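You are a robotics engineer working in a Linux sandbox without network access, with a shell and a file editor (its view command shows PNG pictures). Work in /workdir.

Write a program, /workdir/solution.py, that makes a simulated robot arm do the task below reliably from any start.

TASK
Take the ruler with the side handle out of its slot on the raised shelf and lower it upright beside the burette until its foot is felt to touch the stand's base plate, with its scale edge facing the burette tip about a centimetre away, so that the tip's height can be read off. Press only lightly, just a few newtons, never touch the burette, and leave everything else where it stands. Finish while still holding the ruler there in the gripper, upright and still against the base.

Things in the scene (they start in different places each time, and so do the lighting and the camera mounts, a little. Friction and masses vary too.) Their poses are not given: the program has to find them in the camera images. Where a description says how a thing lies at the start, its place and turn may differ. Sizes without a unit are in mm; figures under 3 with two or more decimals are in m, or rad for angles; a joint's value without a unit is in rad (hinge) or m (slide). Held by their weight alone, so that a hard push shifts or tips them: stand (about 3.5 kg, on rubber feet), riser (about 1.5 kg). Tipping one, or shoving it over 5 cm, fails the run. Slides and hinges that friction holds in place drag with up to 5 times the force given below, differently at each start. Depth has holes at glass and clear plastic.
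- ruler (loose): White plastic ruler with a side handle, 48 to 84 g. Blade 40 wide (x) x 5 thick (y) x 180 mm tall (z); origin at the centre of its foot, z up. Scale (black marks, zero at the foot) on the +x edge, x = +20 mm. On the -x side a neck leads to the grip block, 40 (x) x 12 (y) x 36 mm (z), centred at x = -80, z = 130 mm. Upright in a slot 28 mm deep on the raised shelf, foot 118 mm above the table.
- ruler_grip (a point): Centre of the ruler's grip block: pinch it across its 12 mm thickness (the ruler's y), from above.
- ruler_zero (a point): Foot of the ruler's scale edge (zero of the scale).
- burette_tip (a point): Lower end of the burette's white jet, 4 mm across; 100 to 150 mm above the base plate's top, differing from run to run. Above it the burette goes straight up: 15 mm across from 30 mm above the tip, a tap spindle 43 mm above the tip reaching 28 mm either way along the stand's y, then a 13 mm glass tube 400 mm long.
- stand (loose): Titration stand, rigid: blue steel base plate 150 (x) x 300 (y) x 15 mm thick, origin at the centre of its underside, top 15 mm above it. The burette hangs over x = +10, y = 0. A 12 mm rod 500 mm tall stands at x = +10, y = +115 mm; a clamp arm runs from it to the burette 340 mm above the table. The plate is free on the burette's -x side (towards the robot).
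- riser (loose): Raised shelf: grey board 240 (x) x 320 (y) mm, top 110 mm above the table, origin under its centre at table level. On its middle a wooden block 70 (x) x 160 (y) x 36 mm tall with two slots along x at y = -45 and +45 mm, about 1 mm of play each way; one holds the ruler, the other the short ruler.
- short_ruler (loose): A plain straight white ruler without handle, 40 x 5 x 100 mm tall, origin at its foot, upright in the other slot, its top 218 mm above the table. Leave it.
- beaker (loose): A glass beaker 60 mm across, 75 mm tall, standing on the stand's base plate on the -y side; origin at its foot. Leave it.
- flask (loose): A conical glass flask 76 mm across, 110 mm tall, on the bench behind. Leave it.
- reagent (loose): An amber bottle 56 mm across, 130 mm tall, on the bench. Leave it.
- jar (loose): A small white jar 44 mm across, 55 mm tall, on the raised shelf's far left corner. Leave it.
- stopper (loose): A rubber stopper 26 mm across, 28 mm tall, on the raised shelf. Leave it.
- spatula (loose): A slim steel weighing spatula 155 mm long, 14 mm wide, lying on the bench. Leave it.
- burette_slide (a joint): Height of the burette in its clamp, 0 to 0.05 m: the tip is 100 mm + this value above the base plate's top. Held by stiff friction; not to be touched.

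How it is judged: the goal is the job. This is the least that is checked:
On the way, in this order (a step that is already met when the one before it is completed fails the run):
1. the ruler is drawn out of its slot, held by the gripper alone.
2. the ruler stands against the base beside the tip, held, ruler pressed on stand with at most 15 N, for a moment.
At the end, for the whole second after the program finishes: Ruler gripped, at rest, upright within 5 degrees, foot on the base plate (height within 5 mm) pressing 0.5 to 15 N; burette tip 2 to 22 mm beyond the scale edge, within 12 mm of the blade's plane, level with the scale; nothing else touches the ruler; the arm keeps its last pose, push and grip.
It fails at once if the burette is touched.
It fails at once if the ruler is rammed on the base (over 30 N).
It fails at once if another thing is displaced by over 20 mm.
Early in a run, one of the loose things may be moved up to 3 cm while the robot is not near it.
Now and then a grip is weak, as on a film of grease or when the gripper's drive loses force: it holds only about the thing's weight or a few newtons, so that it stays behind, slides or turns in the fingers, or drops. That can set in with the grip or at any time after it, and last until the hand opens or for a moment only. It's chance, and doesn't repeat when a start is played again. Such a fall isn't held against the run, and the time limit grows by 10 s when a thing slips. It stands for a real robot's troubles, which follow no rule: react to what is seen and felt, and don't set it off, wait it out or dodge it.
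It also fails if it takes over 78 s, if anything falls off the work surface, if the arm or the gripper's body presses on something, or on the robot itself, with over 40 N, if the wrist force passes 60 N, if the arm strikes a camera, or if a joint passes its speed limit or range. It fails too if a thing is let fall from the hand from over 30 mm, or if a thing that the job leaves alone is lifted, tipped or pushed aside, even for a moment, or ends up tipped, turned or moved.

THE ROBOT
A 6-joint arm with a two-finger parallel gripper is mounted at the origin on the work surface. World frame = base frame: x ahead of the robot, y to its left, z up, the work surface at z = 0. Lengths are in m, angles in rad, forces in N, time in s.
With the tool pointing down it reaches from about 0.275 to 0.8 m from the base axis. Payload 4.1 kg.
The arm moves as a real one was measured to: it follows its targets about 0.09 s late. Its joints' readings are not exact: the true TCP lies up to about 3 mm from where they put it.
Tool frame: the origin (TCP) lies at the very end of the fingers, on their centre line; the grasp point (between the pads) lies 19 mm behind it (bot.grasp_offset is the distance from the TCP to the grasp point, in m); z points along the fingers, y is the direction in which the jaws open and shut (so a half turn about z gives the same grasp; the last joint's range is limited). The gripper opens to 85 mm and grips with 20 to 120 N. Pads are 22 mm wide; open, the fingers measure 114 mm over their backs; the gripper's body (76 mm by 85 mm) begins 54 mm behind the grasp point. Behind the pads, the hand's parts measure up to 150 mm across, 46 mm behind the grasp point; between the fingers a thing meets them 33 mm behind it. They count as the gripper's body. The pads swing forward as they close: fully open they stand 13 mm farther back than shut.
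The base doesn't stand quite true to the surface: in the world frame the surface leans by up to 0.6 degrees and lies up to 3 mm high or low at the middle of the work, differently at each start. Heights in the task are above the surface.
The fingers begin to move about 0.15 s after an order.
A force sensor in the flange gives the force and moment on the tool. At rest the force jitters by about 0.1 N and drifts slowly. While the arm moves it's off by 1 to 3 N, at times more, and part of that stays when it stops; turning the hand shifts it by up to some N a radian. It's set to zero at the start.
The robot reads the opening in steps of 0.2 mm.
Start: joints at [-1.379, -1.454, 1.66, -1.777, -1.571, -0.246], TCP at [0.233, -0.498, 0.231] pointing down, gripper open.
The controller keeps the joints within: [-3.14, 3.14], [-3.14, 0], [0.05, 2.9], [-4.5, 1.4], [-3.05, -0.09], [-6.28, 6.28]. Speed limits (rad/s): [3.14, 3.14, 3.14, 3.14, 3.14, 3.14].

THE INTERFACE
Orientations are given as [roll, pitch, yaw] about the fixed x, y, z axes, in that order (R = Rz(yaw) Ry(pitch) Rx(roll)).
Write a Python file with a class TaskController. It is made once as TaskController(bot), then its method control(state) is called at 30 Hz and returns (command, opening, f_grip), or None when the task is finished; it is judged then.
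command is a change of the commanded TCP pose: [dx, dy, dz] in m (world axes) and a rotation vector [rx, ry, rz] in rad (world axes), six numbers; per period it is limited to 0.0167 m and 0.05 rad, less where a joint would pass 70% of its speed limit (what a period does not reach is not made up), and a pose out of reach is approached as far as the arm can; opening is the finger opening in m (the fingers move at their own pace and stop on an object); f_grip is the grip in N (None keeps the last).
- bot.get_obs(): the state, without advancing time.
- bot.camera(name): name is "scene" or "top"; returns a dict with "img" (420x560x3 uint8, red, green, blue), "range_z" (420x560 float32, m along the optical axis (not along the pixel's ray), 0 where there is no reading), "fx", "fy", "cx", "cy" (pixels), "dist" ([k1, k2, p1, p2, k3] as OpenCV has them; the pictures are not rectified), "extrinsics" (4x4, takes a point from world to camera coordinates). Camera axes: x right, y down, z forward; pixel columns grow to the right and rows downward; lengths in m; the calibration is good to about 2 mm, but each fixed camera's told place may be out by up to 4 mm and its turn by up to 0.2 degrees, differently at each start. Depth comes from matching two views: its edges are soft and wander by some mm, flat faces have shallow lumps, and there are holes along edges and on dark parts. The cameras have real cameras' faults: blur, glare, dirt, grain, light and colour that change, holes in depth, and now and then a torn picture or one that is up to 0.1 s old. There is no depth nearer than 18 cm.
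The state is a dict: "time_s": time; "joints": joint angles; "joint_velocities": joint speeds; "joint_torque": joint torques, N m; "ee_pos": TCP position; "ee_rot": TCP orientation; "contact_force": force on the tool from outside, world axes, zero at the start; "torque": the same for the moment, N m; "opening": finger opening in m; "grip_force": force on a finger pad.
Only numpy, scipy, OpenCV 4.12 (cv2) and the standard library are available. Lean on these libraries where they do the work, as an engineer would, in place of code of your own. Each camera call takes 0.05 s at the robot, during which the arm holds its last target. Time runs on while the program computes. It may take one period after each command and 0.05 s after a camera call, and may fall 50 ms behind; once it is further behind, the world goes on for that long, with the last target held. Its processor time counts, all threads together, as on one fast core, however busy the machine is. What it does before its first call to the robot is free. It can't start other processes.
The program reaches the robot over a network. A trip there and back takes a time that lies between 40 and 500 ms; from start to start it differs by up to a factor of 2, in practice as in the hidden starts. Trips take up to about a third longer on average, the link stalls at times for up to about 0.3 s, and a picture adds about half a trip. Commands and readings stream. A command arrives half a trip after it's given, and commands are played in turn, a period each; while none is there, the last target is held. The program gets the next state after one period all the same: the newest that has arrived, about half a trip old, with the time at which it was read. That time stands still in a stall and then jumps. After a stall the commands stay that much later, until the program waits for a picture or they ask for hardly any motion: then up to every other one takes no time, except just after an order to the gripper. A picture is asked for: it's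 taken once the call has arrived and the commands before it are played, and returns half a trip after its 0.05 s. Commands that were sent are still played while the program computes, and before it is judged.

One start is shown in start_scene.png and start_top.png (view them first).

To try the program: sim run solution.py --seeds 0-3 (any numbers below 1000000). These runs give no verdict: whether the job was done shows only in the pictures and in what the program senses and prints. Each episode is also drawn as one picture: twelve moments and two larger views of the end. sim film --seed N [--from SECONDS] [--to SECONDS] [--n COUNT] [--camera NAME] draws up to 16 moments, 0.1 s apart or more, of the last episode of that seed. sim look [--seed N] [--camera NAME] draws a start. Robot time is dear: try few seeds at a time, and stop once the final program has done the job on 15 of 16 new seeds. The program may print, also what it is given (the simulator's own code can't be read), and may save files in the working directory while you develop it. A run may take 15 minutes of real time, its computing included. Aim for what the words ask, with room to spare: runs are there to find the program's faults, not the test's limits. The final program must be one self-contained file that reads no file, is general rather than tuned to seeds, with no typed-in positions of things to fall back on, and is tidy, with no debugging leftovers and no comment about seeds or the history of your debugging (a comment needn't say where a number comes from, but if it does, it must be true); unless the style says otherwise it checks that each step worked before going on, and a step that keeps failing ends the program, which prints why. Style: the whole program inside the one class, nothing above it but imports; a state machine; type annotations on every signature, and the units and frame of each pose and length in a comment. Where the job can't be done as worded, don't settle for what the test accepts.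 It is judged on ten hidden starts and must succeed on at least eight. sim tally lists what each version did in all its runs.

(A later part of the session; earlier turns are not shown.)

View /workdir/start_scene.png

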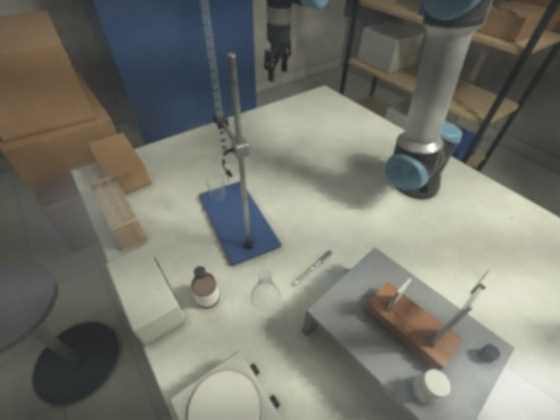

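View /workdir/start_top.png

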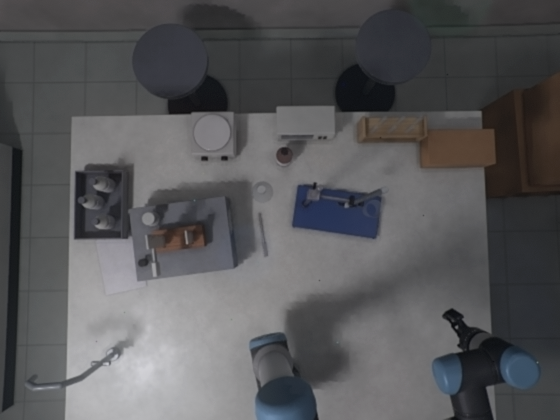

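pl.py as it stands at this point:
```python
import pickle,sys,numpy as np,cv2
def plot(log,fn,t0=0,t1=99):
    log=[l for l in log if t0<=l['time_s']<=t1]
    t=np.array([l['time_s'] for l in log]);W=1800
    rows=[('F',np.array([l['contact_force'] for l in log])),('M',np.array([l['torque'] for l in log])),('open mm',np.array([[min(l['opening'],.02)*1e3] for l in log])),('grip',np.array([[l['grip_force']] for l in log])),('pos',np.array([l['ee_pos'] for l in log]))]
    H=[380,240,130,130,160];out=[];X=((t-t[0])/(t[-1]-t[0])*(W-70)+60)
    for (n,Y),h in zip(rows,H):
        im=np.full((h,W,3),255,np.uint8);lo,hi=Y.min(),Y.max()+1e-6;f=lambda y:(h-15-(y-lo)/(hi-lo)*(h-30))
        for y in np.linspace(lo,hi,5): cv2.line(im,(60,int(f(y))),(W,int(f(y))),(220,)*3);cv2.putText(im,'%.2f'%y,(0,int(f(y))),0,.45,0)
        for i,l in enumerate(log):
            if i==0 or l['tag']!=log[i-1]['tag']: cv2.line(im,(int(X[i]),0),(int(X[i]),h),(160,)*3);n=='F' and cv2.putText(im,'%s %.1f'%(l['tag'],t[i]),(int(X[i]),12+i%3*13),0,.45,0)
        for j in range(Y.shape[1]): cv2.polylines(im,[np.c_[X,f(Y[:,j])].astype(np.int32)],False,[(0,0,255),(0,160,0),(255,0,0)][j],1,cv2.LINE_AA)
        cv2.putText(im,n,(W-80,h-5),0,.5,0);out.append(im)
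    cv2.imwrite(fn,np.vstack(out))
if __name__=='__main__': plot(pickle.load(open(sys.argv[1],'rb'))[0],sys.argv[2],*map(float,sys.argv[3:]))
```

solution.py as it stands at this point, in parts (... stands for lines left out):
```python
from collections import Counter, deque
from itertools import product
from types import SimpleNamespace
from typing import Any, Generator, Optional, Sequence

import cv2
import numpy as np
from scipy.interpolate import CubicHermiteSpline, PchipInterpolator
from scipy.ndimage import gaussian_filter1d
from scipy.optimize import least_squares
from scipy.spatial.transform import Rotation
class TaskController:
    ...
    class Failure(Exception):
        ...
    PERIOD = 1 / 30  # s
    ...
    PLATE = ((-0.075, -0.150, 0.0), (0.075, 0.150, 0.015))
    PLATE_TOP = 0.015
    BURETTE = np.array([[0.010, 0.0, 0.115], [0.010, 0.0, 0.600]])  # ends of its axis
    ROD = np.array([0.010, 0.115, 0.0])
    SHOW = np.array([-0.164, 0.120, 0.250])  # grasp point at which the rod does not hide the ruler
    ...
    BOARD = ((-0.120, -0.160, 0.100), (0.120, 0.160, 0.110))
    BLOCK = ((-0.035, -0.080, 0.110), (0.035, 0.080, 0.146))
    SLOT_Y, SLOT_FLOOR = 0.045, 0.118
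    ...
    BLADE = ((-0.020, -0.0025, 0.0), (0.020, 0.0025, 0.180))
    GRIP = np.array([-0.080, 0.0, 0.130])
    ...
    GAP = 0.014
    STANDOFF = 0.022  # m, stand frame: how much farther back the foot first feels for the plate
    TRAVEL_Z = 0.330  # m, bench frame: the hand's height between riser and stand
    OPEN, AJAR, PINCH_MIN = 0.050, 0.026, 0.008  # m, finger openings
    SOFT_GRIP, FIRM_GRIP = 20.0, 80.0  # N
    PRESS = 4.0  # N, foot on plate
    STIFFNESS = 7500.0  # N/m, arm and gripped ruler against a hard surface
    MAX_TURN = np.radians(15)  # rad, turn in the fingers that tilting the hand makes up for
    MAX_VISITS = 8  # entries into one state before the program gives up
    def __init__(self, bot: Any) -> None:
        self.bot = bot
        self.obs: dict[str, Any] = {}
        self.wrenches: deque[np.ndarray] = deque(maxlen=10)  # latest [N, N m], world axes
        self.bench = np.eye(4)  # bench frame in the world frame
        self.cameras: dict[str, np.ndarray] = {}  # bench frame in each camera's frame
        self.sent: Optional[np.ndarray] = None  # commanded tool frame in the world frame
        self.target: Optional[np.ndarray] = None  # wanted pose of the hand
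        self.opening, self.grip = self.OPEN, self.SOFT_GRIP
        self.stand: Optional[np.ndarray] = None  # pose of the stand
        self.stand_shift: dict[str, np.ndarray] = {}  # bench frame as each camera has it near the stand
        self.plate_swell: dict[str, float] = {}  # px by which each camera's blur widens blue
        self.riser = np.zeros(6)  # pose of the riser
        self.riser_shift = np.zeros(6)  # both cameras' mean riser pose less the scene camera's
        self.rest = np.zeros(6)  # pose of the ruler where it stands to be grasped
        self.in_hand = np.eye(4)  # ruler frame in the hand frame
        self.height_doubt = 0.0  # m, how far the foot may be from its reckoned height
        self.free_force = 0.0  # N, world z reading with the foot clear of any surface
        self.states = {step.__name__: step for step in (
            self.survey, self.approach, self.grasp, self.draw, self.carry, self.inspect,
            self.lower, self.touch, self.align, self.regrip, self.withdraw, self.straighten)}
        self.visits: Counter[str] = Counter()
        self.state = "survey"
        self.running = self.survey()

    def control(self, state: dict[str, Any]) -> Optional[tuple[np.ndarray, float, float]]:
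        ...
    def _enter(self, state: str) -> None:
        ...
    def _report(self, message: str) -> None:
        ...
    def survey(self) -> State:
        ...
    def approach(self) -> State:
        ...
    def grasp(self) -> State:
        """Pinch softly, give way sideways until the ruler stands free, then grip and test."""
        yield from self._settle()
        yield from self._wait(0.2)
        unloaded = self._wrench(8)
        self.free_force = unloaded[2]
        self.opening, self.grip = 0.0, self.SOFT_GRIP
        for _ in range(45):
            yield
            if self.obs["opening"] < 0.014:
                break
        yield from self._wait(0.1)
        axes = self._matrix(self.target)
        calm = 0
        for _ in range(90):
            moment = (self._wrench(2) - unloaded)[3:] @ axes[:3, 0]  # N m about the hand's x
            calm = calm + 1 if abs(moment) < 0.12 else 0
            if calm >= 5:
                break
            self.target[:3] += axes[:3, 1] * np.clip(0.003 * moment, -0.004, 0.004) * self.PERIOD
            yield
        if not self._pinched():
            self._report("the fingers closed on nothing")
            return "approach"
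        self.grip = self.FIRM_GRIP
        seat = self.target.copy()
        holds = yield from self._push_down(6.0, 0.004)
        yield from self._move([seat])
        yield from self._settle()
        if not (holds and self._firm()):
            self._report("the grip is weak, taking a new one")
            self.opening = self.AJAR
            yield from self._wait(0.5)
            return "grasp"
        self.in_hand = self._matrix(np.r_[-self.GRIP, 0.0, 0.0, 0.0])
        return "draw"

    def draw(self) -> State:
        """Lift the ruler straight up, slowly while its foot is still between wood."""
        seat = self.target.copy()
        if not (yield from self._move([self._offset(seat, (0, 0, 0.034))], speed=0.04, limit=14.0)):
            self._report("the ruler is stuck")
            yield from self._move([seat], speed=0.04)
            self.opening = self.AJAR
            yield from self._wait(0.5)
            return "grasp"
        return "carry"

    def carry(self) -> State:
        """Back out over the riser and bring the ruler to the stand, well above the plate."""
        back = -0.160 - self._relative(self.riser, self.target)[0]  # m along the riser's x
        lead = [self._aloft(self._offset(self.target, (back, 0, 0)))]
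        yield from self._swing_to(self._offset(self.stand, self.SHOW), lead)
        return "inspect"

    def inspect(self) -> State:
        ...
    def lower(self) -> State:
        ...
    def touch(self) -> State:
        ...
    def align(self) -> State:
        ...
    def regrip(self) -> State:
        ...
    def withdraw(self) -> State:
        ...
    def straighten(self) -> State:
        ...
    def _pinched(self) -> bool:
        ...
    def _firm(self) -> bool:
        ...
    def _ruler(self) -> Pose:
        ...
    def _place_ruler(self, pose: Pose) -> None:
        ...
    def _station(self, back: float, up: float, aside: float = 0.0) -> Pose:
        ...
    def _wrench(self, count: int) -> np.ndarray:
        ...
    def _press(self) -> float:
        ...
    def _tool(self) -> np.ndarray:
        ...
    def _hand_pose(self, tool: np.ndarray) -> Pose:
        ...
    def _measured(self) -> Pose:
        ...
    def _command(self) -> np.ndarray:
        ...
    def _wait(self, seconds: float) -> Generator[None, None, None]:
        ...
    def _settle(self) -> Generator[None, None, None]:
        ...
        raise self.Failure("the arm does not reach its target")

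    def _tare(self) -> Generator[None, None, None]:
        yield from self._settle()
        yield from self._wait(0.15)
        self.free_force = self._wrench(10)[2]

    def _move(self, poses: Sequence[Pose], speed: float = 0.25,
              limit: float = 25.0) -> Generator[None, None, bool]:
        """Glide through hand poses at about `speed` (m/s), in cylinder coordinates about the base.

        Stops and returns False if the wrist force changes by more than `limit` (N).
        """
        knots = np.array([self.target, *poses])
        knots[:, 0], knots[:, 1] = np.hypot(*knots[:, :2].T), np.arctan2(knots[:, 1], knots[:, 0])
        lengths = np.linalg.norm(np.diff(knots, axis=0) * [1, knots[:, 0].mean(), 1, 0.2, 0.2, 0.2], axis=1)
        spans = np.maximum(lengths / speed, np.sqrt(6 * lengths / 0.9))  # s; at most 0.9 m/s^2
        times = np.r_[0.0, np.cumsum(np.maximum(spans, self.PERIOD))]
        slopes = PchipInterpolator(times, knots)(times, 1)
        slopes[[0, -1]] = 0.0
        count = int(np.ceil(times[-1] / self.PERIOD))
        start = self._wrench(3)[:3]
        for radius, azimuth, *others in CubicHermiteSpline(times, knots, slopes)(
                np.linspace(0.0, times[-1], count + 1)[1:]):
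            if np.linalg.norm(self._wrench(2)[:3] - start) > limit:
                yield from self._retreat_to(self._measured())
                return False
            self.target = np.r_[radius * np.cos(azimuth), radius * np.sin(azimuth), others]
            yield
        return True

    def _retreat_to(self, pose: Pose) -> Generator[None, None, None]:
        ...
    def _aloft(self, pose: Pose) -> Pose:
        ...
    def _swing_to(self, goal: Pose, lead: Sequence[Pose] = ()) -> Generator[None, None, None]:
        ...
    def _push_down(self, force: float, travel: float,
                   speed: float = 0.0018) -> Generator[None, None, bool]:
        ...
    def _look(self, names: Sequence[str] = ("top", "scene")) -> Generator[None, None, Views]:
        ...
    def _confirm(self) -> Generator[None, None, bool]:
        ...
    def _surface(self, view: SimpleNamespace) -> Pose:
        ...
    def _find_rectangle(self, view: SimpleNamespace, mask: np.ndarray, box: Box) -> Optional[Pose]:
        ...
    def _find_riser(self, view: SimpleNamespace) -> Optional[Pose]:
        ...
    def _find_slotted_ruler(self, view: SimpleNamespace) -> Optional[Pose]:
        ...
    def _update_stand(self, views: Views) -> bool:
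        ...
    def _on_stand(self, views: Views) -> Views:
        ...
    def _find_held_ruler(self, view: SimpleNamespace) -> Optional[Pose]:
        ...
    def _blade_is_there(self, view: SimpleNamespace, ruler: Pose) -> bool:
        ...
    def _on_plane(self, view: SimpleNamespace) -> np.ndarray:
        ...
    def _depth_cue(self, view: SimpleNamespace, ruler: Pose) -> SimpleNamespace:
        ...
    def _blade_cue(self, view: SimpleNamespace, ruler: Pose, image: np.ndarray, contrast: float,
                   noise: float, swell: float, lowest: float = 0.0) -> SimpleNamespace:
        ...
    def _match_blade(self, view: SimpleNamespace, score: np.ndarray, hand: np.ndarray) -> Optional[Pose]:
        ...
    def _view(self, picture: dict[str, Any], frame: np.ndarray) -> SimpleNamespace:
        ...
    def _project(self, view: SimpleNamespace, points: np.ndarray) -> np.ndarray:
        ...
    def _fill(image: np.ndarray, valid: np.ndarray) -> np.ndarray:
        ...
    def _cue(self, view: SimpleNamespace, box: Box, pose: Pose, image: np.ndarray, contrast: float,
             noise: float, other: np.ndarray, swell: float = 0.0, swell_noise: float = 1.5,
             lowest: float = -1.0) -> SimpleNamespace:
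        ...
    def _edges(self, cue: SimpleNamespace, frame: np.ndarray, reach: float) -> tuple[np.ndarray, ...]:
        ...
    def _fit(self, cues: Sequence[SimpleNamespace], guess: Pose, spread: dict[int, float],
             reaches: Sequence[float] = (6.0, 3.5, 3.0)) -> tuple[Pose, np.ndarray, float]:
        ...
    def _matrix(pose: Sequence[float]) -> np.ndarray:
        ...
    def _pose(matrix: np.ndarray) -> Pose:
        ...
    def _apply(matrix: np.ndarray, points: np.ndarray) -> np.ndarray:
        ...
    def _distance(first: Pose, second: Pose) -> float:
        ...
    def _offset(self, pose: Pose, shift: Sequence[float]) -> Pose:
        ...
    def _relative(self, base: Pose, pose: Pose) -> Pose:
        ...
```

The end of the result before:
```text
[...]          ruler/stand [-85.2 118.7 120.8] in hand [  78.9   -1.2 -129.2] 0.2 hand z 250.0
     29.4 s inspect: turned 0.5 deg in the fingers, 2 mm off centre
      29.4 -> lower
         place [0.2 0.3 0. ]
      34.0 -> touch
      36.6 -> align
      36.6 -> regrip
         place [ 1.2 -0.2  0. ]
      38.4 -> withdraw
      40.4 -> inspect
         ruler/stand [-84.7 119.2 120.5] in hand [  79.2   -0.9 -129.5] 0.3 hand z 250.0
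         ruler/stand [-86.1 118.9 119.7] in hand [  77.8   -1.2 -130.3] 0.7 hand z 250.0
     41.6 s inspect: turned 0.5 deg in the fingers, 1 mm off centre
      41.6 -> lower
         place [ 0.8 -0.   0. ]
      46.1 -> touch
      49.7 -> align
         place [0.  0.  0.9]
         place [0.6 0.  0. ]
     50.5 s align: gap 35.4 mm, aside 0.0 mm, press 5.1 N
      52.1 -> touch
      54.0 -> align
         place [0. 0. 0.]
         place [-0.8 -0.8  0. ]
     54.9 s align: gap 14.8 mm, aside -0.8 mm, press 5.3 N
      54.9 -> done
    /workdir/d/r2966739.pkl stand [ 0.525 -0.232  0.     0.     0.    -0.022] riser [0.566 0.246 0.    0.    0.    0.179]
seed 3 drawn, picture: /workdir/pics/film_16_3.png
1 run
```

```bash
cd /workdir; cat > inj2.py <<'E'

class Inj(Logged):
    t0=None;over=False
    def control(s,st):
        if s.t0 is None and s.state==STATE and s.visits[STATE]==NTH: s.t0=st['time_s']+DELAY
        on=s.t0 is not None and st['time_s']>s.t0 and not s.over
        if on and GREASE and st['opening']>.008: st=dict(st,grip_force=s.grip)
        r=super().control(st)
        if r is None: return r
        if on and (st['time_s']>s.t0+DUR or r[1]>.015): s.over=True;on=False;print('  inject off',st['time_s'])
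        return (r[0],OPEN,r[2]) if on else r
TaskController=Inj
E
mk(){ (cat solution.py tail_log.py; echo "STATE,NTH,DELAY,DUR,OPEN,GREASE=$2"; cat inj2.py) > $1; }; declare -f mk > mk.sh
mk dA.py "'carry',1,1.5,99,.01208,False"; mk dB.py "'carry',1,1.5,.5,.0121,False"
sim run dA.py --seeds 6 | grep -v support;  sim run dB.py --seeds 7 | grep -v support
```

```text
seed 6: ran (22.64 s, 0.75 s of it while the program computed)
  peaks (forces smoothed over 0.04 s; joint_speed as a share of its limit): {'wrist_N': 9.92, 'joint_speed': 0.24}
  printed:
      0.0 -> approach
      8.7 -> grasp
      11.2 -> draw
      12.1 -> carry
      16.0 -> inspect
    Giving up in state 'inspect': the stand and the held ruler cannot be made out
    /workdir/d/r7686717.pkl stand [ 0.582 -0.297  0.     0.     0.    -0.156] riser [0.497 0.209 0.    0.    0.    0.295]
seed 6 drawn, picture: /workdir/pics/film_17_6.png
1 run
seed 7: ran (25.74 s, 0.36 s of it while the program computed)
  peaks (forces smoothed over 0.04 s; joint_speed as a share of its limit): {'wrist_N': 9.17, 'joint_speed': 0.23}
  printed:
      0.0 -> approach
      8.9 -> grasp
      11.7 -> draw
      12.6 -> carry
      inject off 14.6667
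      16.8 -> inspect
     17.4 s inspect: the ruler has left the fingers
      17.4 -> approach
    Giving up in state 'approach': the ruler is neither in the fingers nor seen in a slot
    /workdir/d/r11032847.pkl stand [ 0.544 -0.218  0.     0.     0.    -0.254] riser [0.53  0.283 0.    0.    0.    0.442]
seed 7 drawn, picture: /workdir/pics/film_18_7.png
1 run
```

View /workdir/pics/film_17_6.png

```bash
cd /workdir; sim film --seed 7 --from 13.8 --to 15.6 --n 12; python3 pl.py d/r7686717.pkl pics/b.png 10 22
```

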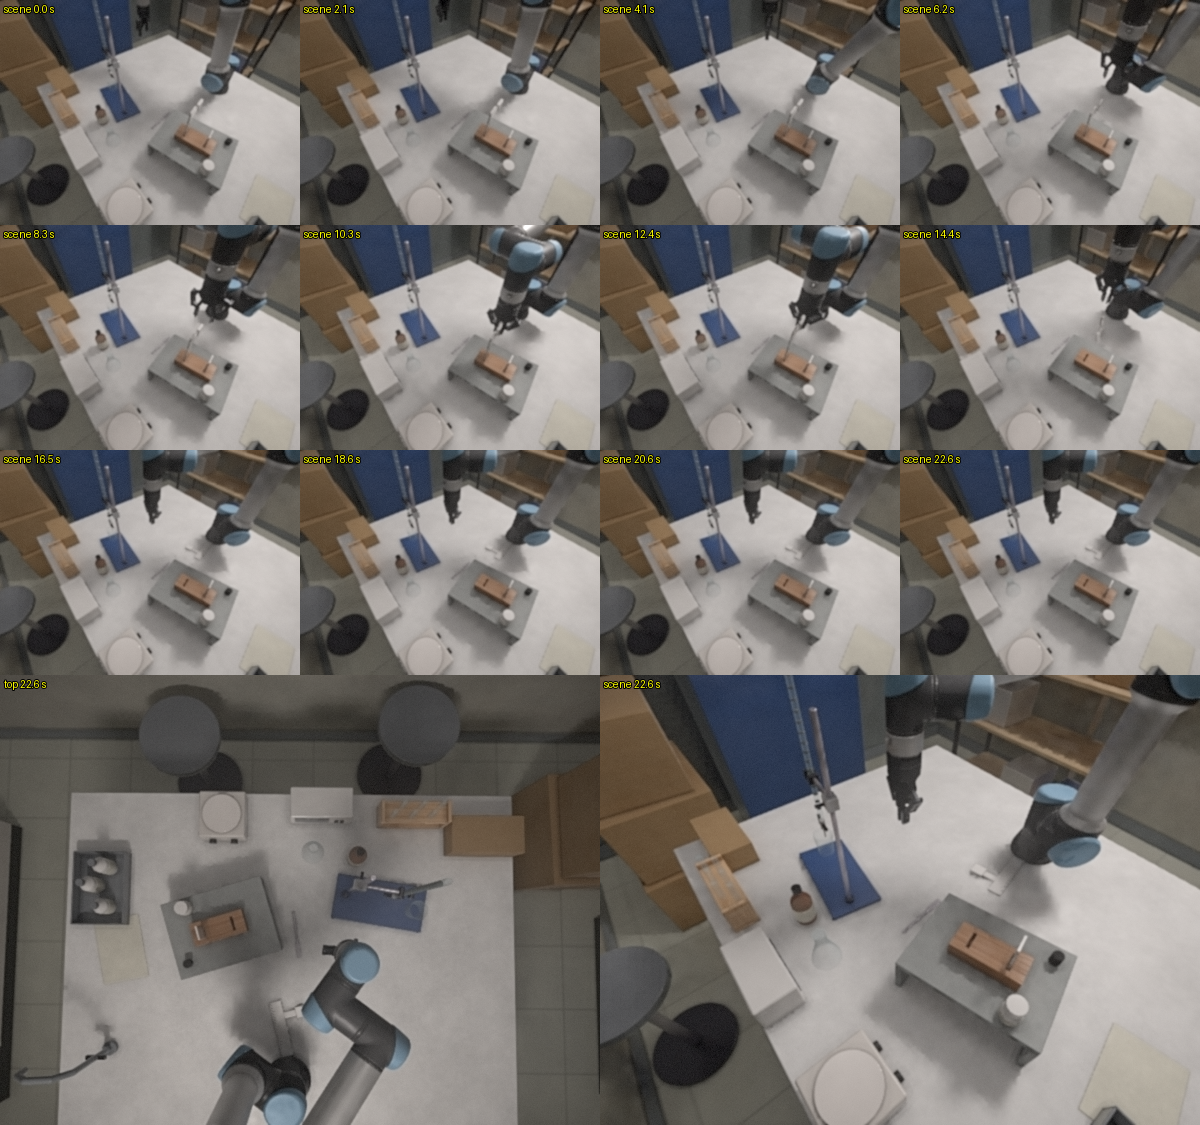

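```text
picture: /workdir/pics/part_0_7.png
```

```bash
cd /workdir; . ./mk.sh
mk dA.py "'carry',1,1.5,99,.01201,False"; sim run dA.py --seeds 6 | grep -v support
```

```text
seed 6: ran (22.64 s, 0.77 s of it while the program computed)
  peaks (forces smoothed over 0.04 s; joint_speed as a share of its limit): {'wrist_N': 9.95, 'joint_speed': 0.24}
  printed:
      0.0 -> approach
      8.7 -> grasp
      11.2 -> draw
      12.1 -> carry
      16.0 -> inspect
    Giving up in state 'inspect': the stand and the held ruler cannot be made out
    /workdir/d/r3444455.pkl stand [ 0.582 -0.297  0.     0.     0.    -0.157] riser [0.497 0.209 0.    0.    0.    0.295]
seed 6 drawn, picture: /workdir/pics/film_19_6.png
1 run
```

```bash
cd /workdir; python3 - <<'E'
import pickle
for f in('3444455','7686717'):
  log,_=pickle.load(open(f'd/r{f}.pkl','rb'))
  print([(round(l['time_s'],2),round(l['grip_force'],1)) for l in log if 13.6<l['time_s']<16.5])
E
sim film --seed 6 --from 13.7 --to 15.2 --n 12
```

```text
[(13.63, 81.9), (13.67, 81.9), (13.7, 81.9), (13.73, 81.9), (13.77, 81.9), (13.81, 81.9), (13.84, 81.9), (13.87, 81.9), (13.9, 81.9), (13.94, 81.9), (13.97, 81.9), (14.0, 81.9), (14.03, 81.9), (14.06, 46.3), (14.1, 0.8), (14.13, 0.0), (14.15, 0.1), (14.18, 0.0), (14.21, 0.1), (14.27, 0.0), (14.29, 0.0), (14.32, 0.0), (14.35, 0.0), (14.4, 0.0), (14.43, 0.0), (14.47, 0.0), (14.5, 0.0), (14.52, 0.0), (14.52, 0.0), (14.55, 0.0), (14.58, 0.0), (14.59, 0.0), (14.59, 0.0), (14.59, 0.0), (14.59, 0.0), (14.59, 0.0), (14.82, 0.0), (14.86, 0.0), (14.9, 0.0), (14.93, 0.0), (14.97, 0.0), (15.0, 0.0), (15.04, 0.0), (15.07, 0.0), (15.1, 0.0), (15.1, 0.0), (15.13, 0.0), (15.17, 0.0), (15.22, 0.0), (15.28, 0.0), (15.31, 0.0), (15.33, 0.0), (15.37, 0.0), (15.39, 0.0), (15.41, 0.0), (15.44, 0.0), (15.51, 0.0), (15.53, 0.0), (15.57, 0.0), (15.6, 0.0), (15.62, 0.0), (15.66, 0.0), (15.71, 0.0), (15.74, 0.0), (15.77, 0.0), (15.8, 0.0), (15.84, 0.0), (15.88, 0.0), (15.9, 0.0), (15.93, 0.0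), (15.96, 0.0), (16.0, 0.0), (16.03, 0.0), (16.05, 0.0), (16.08, 0.0), (16.12, 0.0), (16.18, 0.0), (16.21, 0.0), (16.24, 0.0), (16.27, 0.0), (16.31, 0.0), (16.34, 0.0), (16.38, 0.0), (16.41, 0.0), (16.42, 0.0), (16.45, 0.0), (16.48, 0.0)]
[(13.63, 81.9), (13.67, 81.9), (13.7, 81.9), (13.73, 81.9), (13.77, 81.9), (13.81, 81.9), (13.84, 81.9), (13.87, 81.9), (13.9, 81.9), (13.94, 81.9), (13.97, 81.9), (14.0, 81.9), (14.03, 81.9), (14.06, 44.4), (14.1, 0.0), (14.13, 0.1), (14.15, 0.3), (14.18, 0.2), (14.21, 0.0), (14.27, 0.0), (14.29, 0.0), (14.32, 0.0), (14.35, 0.0), (14.4, 0.0), (14.43, 0.0), (14.47, 0.0), (14.5, 0.0), (14.52, 0.0), (14.52, 0.0), (14.55, 0.0), (14.58, 0.0), (14.59, 0.0), (14.59, 0.0), (14.59, 0.0), (14.59, 0.0), (14.59, 0.0), (14.82, 0.0), (14.86, 0.0), (14.9, 0.0), (14.93, 0.0), (14.97, 0.0), (15.0, 0.0), (15.04, 0.0), (15.07, 0.0), (15.1, 0.0), (15.1, 0.0), (15.13, 0.0), (15.17, 0.0), (15.22, 0.0), (15.28, 0.0), (15.31, 0.0), (15.33, 0.0), (15.37, 0.0), (15.39, 0.0), (15.41, 0.0), (15.44, 0.0), (15.51, 0.0), (15.53, 0.0), (15.57, 0.0), (15.6, 0.0), (15.62, 0.0), (15.66, 0.0), (15.71, 0.0), (15.74, 0.0), (15.77, 0.0), (15.8, 0.0), (15.84, 0.0), (15.88, 0.0), (15.9, 0.0), (15.93, 0.0), (15.96, 0.0), (16.0, 0.0), (16.03, 0.0), (16.05, 0.0), (16.08, 0.0), (16.12, 0.0), (16.18, 0.0), (16.21, 0.0), (16.24, 0.0), (16.27, 0.0), (16.31, 0.0), (16.34, 0.0), (16.38, 0.0), (16.41, 0.0), (16.42, 0.0), (16.45, 0.0), (16.48, 0.0)]
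picture: /workdir/pics/part_1_6.png
```

```bash
cd /workdir; cat > inj2.py <<'E'

class Inj(Logged):
    t0=None;over=False;o=None;n=0
    def draw(s):
        if s.o is None:
            T=[]
            for o in (.0114,.0117,.0119,.01196,.01202,.01208,.01214):
                s.opening=o;yield from s._wait(.55 if o>.0118 else .1);T.append((s.obs['grip_force'],o))
                if T[-1][0]<OPEN: break
            s.o=np.interp(OPEN,*np.array(T[::-1]).T);print(np.round(T,5).tolist(),s.o);s.opening=0;yield from s._wait(.5)
        return (yield from super().draw())
    def control(s,st):
        if s.t0 is None and s.state==STATE and s.visits[STATE]==NTH: s.t0=st['time_s']+DELAY
        on=s.t0 is not None and st['time_s']>s.t0 and not s.over
        if on and s.n%15==0 and s.n<100: print('  g',round(st['grip_force'],1))
        if on and GREASE and st['opening']>.008: st=dict(st,grip_force=s.grip)
        r=super().control(st)
        if r is None: return r
        if on and (st['time_s']>s.t0+DUR or r[1]>.015): s.over=True;on=False;print('  inject off',st['time_s'])
        s.n+=on
        return (r[0],s.o-.001*.7**s.n,r[2]) if on else r
TaskController=Inj
E
. ./mk.sh
mk dA.py "'carry',1,1.0,99,2.0,False"; sim run dA.py --seeds 6 | grep -v support
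```

```text
seed 6: ran (30.06 s, 0.84 s of it while the program computed)
  peaks (forces smoothed over 0.04 s; joint_speed as a share of its limit): {'wrist_N': 9.77, 'joint_speed': 0.24}
  printed:
      0.0 -> approach
      8.7 -> grasp
     13.6 s grasp: the grip is weak, taking a new one
      14.1 -> grasp
      16.2 -> draw
    [[81.93301, 0.0114], [81.91207, 0.0117], [6.5331, 0.0119], [2.80097, 0.01196], [2e-05, 0.01202]] 0.011977157805236109
      19.3 -> carry
      g 0.0
      g 0.0
      g 0.0
      g 0.0
      g 0.0
      g 0.0
      23.3 -> inspect
      g 0.0
    Giving up in state 'inspect': the stand and the held ruler cannot be made out
    /workdir/d/r3233202.pkl stand [ 0.582 -0.297  0.     0.     0.    -0.155] riser [0.497 0.208 0.    0.    0.    0.297]
seed 6 drawn, picture: /workdir/pics/film_20_6.png
1 run
```

```bash
cd /workdir; python3 pl.py d/r3233202.pkl pics/b.png 8 24
```

View /workdir/pics/b.png

View /workdir/pics/film_20_6.png

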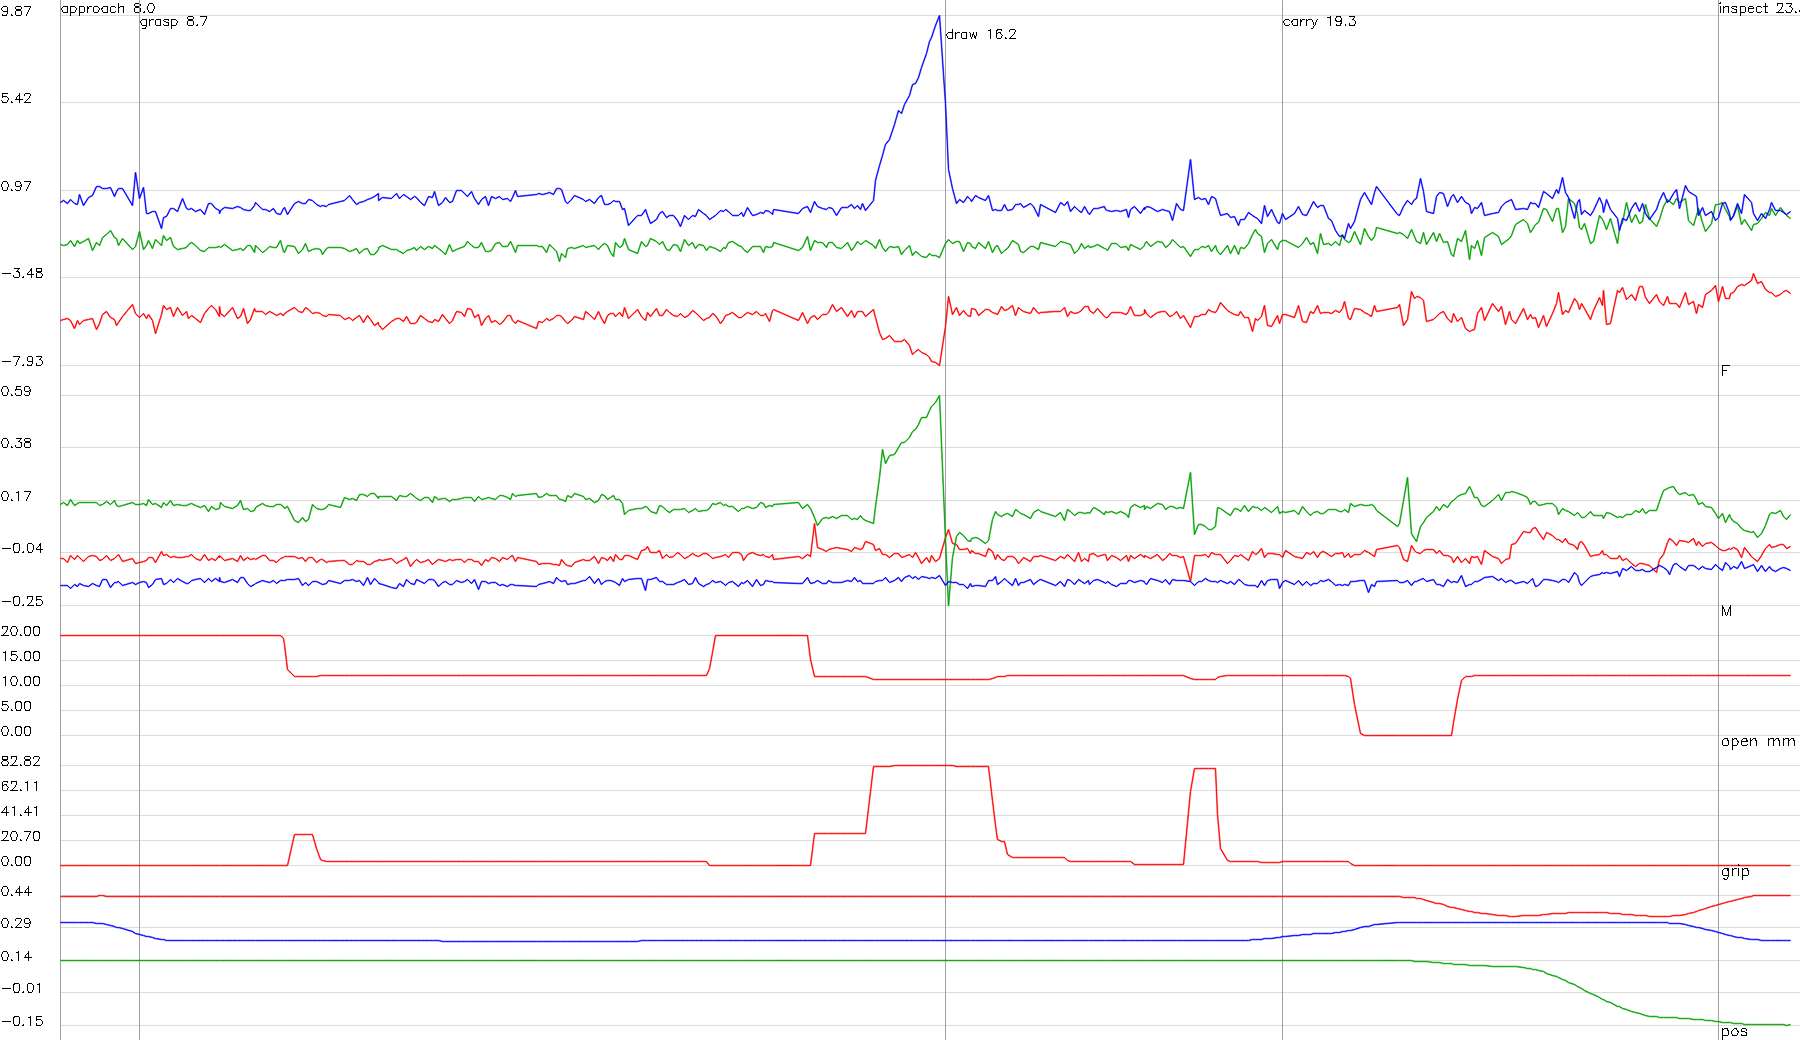

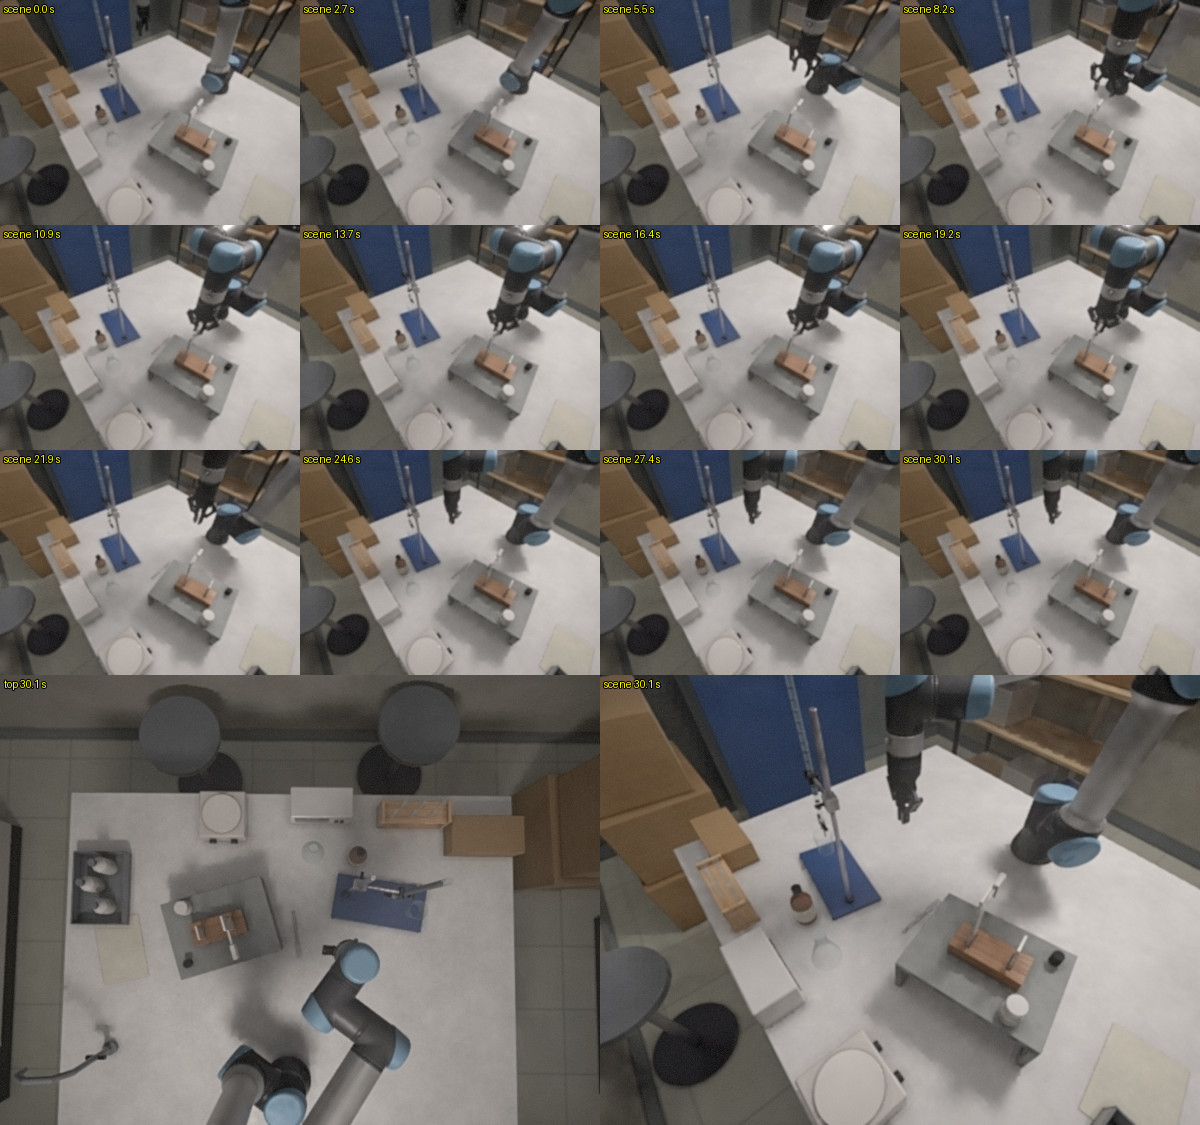

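```bash
cd /workdir; python3 - <<'E'
s=open('solution.py').read()
def between(a,b,new):
    global s
    i=s.index(a);j=s.index(b,i);s=s[:i]+new+s[j:]
def rep(a,b):
    global s
    assert s.count(a)==1,a;s=s.replace(a,b)
between("        self.grip = self.FIRM_GRIP\n        seat","    def carry(",'''        self.grip = self.FIRM_GRIP
        seat = self.target.copy()
        holds = yield from self._push_down(6.0, 0.004)
        yield from self._move([seat])
        yield from self._settle()
        if not (holds and self._firm()):
            self._report("the grip is weak")
            return "release"
        self.in_hand = self._matrix(np.r_[-self.GRIP, 0.0, 0.0, 0.0])
        return "draw"

    def release(self) -> State:
        """Let go of the standing ruler, to take a new grip."""
        self.opening = self.AJAR
        yield from self._wait(0.5)
        return "grasp"

    def draw(self) -> State:
        """Lift the ruler straight up; while its foot is still guided, a failing grip sets it back."""
        seat = self.target.copy()
        if (yield from self._move([self._offset(seat, (0, 0, 0.034))], speed=0.03, limit=14.0,
                                  stop=lambda: not self._firm() and self._measured()[2] < seat[2] + 0.012)):
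            return "carry"
        self._report("the ruler is stuck, or the grip has failed")
        yield from self._move([seat], speed=0.03)
        return "release"

''')
rep('''    def _move(self, poses: Sequence[Pose], speed: float = 0.25,
              limit: float = 25.0) -> Generator[None, None, bool]:''','''    def _move(self, poses: Sequence[Pose], speed: float = 0.25, limit: float = 25.0,
              stop: Optional[Callable[[], bool]] = None) -> Generator[None, None, bool]:''')
rep("changes by more than `limit` (N).","changes by more than `limit` (N) or `stop` says so.")
rep("- start) > limit:","- start) > limit or (stop is not None and stop()):")
rep("Any, Generator","Any, Callable, Generator")
rep("self.grasp, self.draw","self.grasp, self.release, self.draw")
rep('''        self.opening = self.AJAR
        yield from self._wait(0.5)
        foot =''','''        self.opening = self.AJAR
        yield from self._wait(0.5)
        foot =''')
open('solution.py','w').write(s)
E
. ./mk.sh
mk dA.py "'carry',1,1.0,99,2.0,False"; sim run dA.py --seeds 6 | grep -v support
```

```text
seed 6: ran (60.16 s, 0.75 s of it while the program computed)
  peaks (forces smoothed over 0.04 s; joint_speed as a share of its limit): {'wrist_N': 10.5, 'joint_speed': 0.27}
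  printed:
      0.0 -> approach
      8.7 -> grasp
      11.2 -> draw
    [[82.05135, 0.0114], [82.00358, 0.0117], [6.53132, 0.0119], [2.90872, 0.01196], [0.18408, 0.01202]] 0.01198001113046628
      14.6 -> carry
      g 79.6
      g 79.6
      g 1.6
      g 1.2
      g 1.2
      g 1.2
      g 1.2
      18.6 -> inspect
         ruler/stand [-223.9  118.4  108.2] in hand [ -60.1   -1.5 -141.8] 53.0 hand z 250.0
         ruler/stand [-224.7  119.   108.8] in hand [ -60.9   -1.  -141.2] 53.8 hand z 250.0
     20.7 s inspect: turned 53.4 deg in the fingers, 3 mm off centre
      20.7 -> straighten
     20.7 s straighten: standing the ruler against the block for a new grip
      inject off 33.525
      34.2 -> grasp
      37.0 -> draw
      38.1 -> carry
      42.5 -> inspect
         ruler/stand [-77.2 120.7 120.5] in hand [  86.8    0.8 -129.5] -0.2 hand z 250.0
         ruler/stand [-76.8 120.6 121.2] in hand [  87.2    0.7 -128.8] -0.5 hand z 250.0
     44.1 s inspect: turned -0.3 deg in the fingers, 6 mm off centre
      44.1 -> lower
         place [-1.3 -2.   0. ]
      49.3 -> touch
      52.7 -> align
         place [ 0.   0.  -0.5]
         place [ 0.3 -0.6  0. ]
     53.9 s align: gap 35.6 mm, aside -0.5 mm, press 3.3 N
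      55.5 -> touch
      57.5 -> align
         place [0.  0.  0.1]
         place [-0.4 -0.1  0. ]
     58.7 s align: gap 14.4 mm, aside -0.2 mm, press 5.0 N
      58.7 -> done
    /workdir/d/r7069048.pkl stand [ 0.582 -0.297  0.     0.     0.    -0.157] riser [0.497 0.208 0.    0.    0.    0.3  ]
seed 6 drawn, picture: /workdir/pics/film_21_6.png
1 run
```

```bash
cd /workdir; python3 pl.py d/r7069048.pkl pics/b.png 24 40; sim film --seed 6 --from 25 --to 36 --n 12
```

View /workdir/pics/b.png

View /workdir/pics/part_2_6.png

```text
picture: /workdir/pics/part_2_6.png
```

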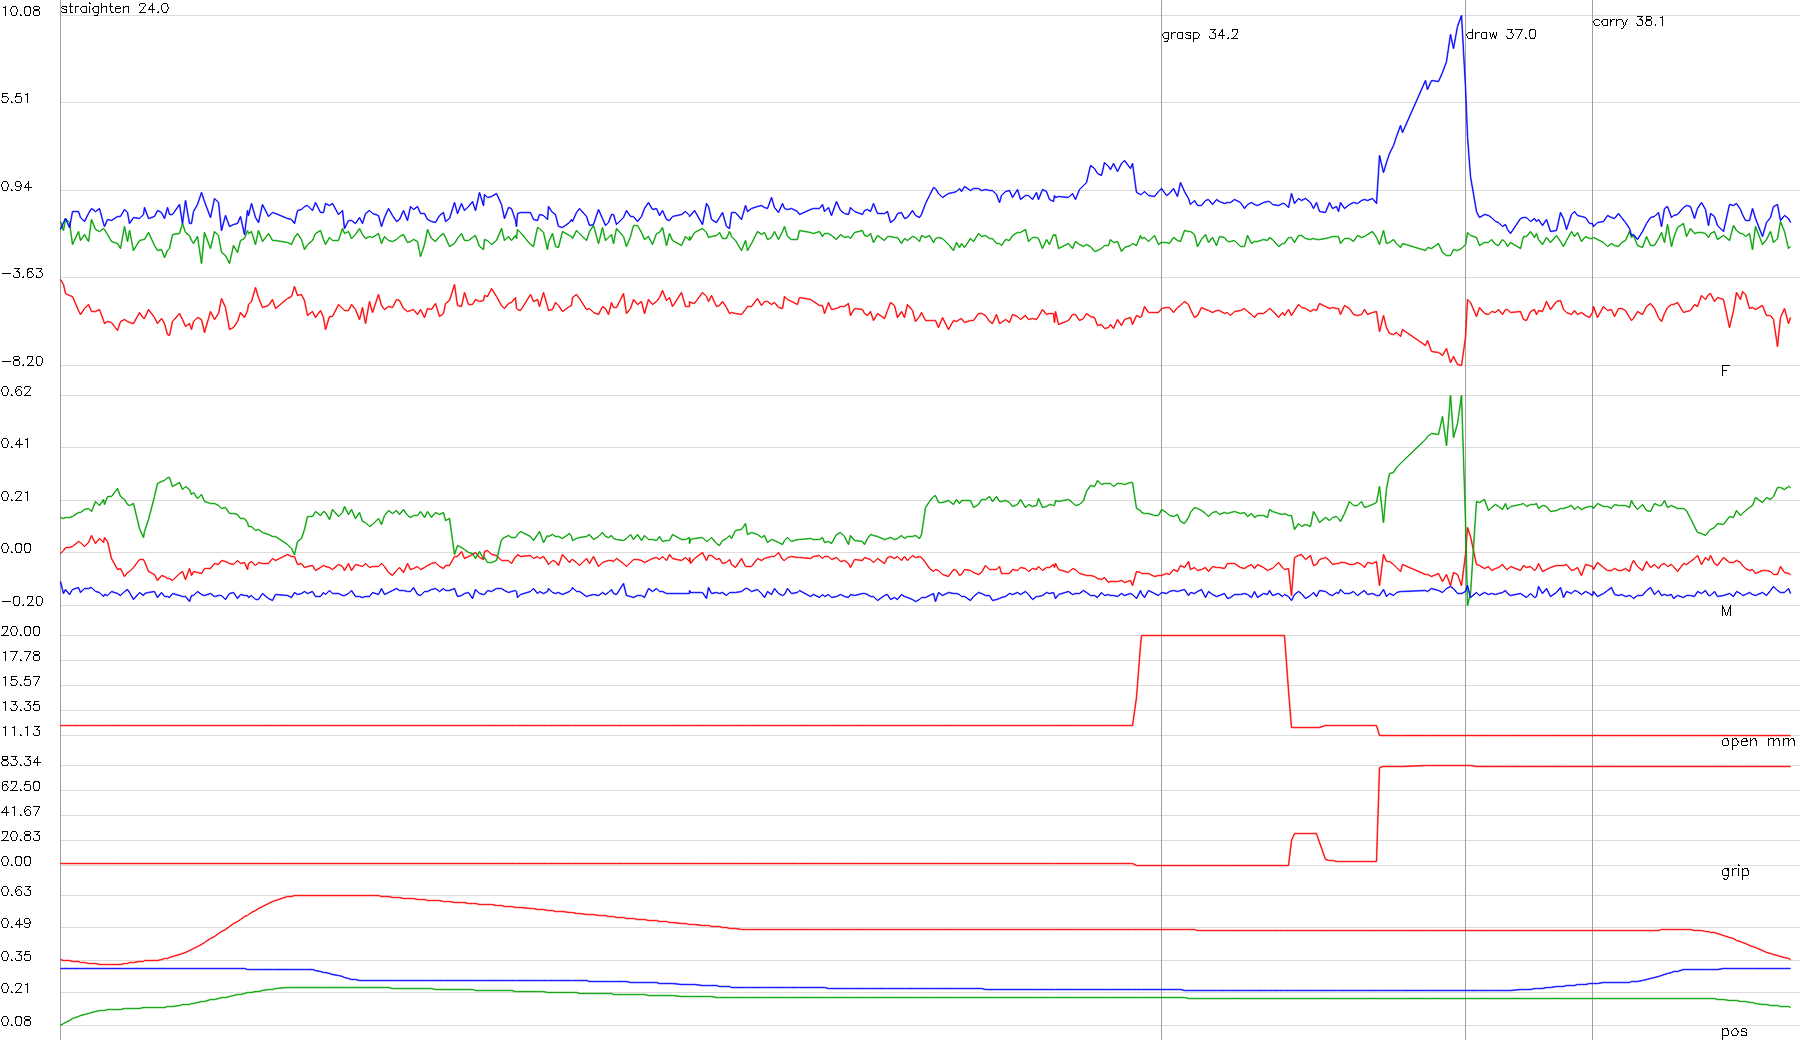

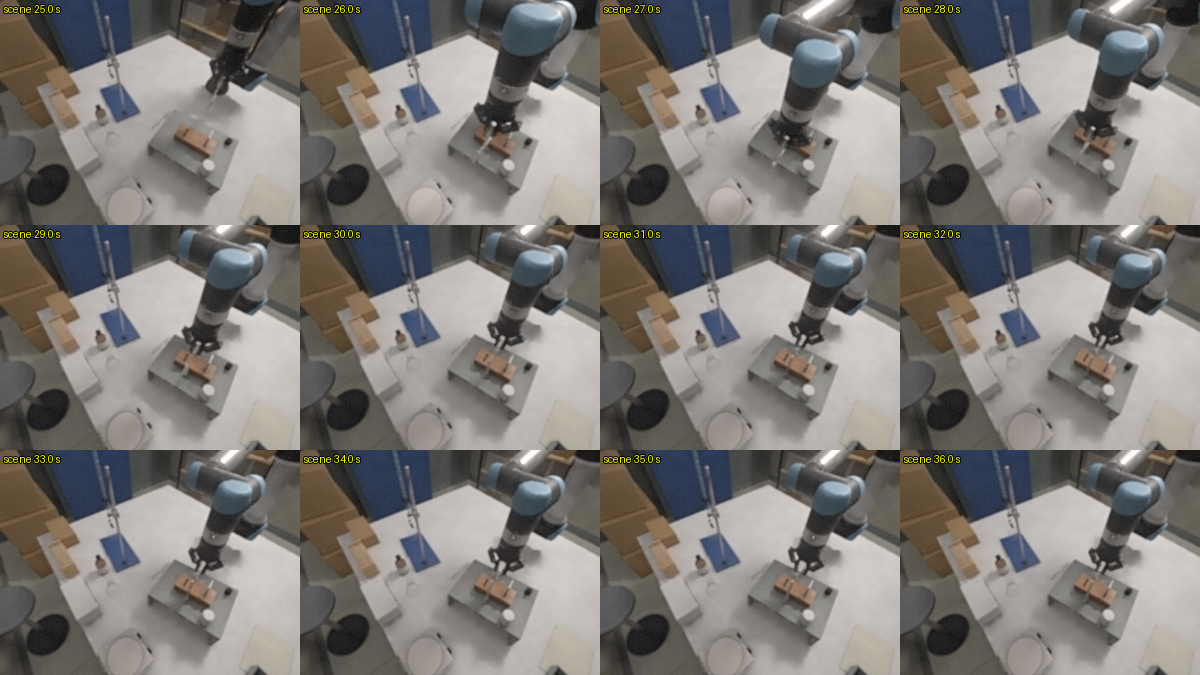

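```bash
cd /workdir; . ./mk.sh
mk dA.py "'carry',1,1.0,1.6,2.0,False"; mk dB.py "'align',1,0.3,99,2.2,True"; mk dC.py "'lower',1,2.3,99,2.2,True"
(sim run dA.py --seeds 8 > a.txt; sim run dB.py --seeds 9 > b.txt; sim run dC.py --seeds 10 > c.txt); cat a.txt b.txt c.txt | grep -v support
```

```text
seed 8: ran (48.23 s, 0.58 s of it while the program computed)
  peaks (forces smoothed over 0.04 s; joint_speed as a share of its limit): {'wrist_N': 43.35, 'joint_speed': 0.26}
  printed:
      0.0 -> approach
      8.5 -> grasp
     14.0 s grasp: the grip is weak
      14.0 -> release
      14.5 -> grasp
     18.8 s grasp: the grip is weak
      18.8 -> release
      19.3 -> grasp
      21.7 -> draw
    [[81.8401, 0.0114], [81.83982, 0.0117], [6.1757, 0.0119], [2.47767, 0.01196], [9e-05, 0.01202]] 0.011971567729244872
      25.1 -> carry
      g 79.1
      g 79.1
      g 1.8
      g 1.6
      inject off 27.7833
      28.8 -> inspect
         ruler/stand [-243.9  115.6  114.9] in hand [ -79.9   -4.4 -135.1] 60.2 hand z 250.0
         ruler/stand [-243.6  115.7  115.8] in hand [ -79.6   -4.3 -134.2] 60.6 hand z 250.0
     30.3 s inspect: turned 60.4 deg in the fingers, 6 mm off centre
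      30.3 -> straighten
     30.3 s straighten: standing the ruler against the block for a new grip
      41.3 -> grasp
     42.7 s grasp: the fingers closed on nothing
      42.7 -> approach
    Giving up in state 'approach': the ruler is neither in the fingers nor seen in a slot
    /workdir/d/r14709714.pkl stand [ 0.559 -0.214  0.     0.     0.    -0.2  ] riser [0.335 0.196 0.    0.    0.    0.216]
seed 8 drawn, picture: /workdir/pics/film_22_8.png
1 run
seed 9: ran (47.99 s, 1.08 s of it while the program computed)
  peaks (forces smoothed over 0.04 s; joint_speed as a share of its limit): {'wrist_N': 10.01, 'joint_speed': 0.32}
  printed:
      0.0 -> approach
      9.3 -> grasp
      12.6 -> draw
    [[80.57913, 0.0114], [80.57353, 0.0117], [7.3152, 0.0119], [4.15885, 0.01196], [1.63076, 0.01202]] 0.012006490103354146
      16.0 -> carry
      21.3 -> inspect
         ruler/stand [-85.5 120.8 120.1] in hand [  78.6    0.8 -129.9] -0.6 hand z 250.0
         ruler/stand [-86.7 120.  118.5] in hand [  77.4    0.  -131.5] -0.5 hand z 250.0
     22.9 s inspect: turned -0.6 deg in the fingers, 3 mm off centre
      22.9 -> lower
         place [-0.3  2.9  0. ]
      28.0 -> touch
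      31.0 -> align
         place [ 0.   0.  -0.2]
         place [ 0.1 -0.5  0. ]
      g 79.3
     32.2 s align: gap 35.9 mm, aside -0.5 mm, press 4.5 N
      g 15.8
      g 0.0
      g 0.0
      33.8 -> touch
      g 0.0
      g 0.0
      g 0.0
     37.6 s touch: the grip does not bear the press
      37.6 -> regrip
      38.6 -> withdraw
      41.3 -> inspect
    Giving up in state 'inspect': the stand and the held ruler cannot be made out
    /workdir/d/r14055165.pkl stand [ 0.503 -0.32   0.     0.     0.     0.103] riser [ 0.575  0.215  0.     0.     0.    -0.234]
seed 9 drawn, picture: /workdir/pics/film_23_9.png
1 run
seed 10: ran (55.41 s, 0.73 s of it while the program computed)
  peaks (forces smoothed over 0.04 s; joint_speed as a share of its limit): {'wrist_N': 8.72, 'joint_speed': 0.26}
  printed:
      0.0 -> approach
      8.9 -> grasp
     14.1 s grasp: the grip is weak
      14.1 -> release
      14.6 -> grasp
      16.7 -> draw
    [[82.24208, 0.0114], [82.24208, 0.0117], [5.56289, 0.0119], [2.20718, 0.01196], [0.00541, 0.01202]] 0.011960195681383878
      20.1 -> carry
      24.4 -> inspect
         ruler/stand [-105.   123.   108.7] in hand [  59.7    3.5 -141.3] 7.1 hand z 250.0
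         ruler/stand [-104.6  123.3  108.1] in hand [  60.1    3.8 -141.9] 6.9 hand z 250.0
     25.6 s inspect: turned 7.0 deg in the fingers, 3 mm off centre
      25.6 -> lower
         place [-0.7  0.4  0. ]
      g 82.8
      g 11.7
      g 2.1
      g 2.2
      30.6 -> touch
      g 2.2
      g 2.2
      g 2.2
     36.0 s touch: the grip does not bear the press
      36.0 -> regrip
         place [ 0.5 -1.6  0. ]
      inject off 36.9917
      37.8 -> withdraw
      39.9 -> inspect
         ruler/stand [-98.5 123.7 111.5] in hand [  65.6    3.8 -138.5] 6.9 hand z 250.0
         ruler/stand [-100.5  124.1  111.4] in hand [  63.6    4.2 -138.6] 7.5 hand z 250.0
     41.0 s inspect: turned 7.2 deg in the fingers, 1 mm off centre
      41.0 -> lower
         place [-1.   0.2  0. ]
      45.7 -> touch
      48.7 -> align
         place [ 0.   0.  -0.1]
         place [-0.  -0.9  0. ]
     49.6 s align: gap 35.9 mm, aside -0.9 mm, press 3.8 N
      51.1 -> touch
      53.0 -> align
         place [ 0.   0.  -0.1]
         place [-0.   0.2  0. ]
     54.0 s align: gap 14.1 mm, aside 0.1 mm, press 4.2 N
      54.0 -> done
    /workdir/d/r13213526.pkl stand [ 0.553 -0.282  0.     0.     0.    -0.165] riser [0.482 0.283 0.    0.    0.    0.679]
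seed 10 drawn, picture: /workdir/pics/film_24_10.png
1 run
```

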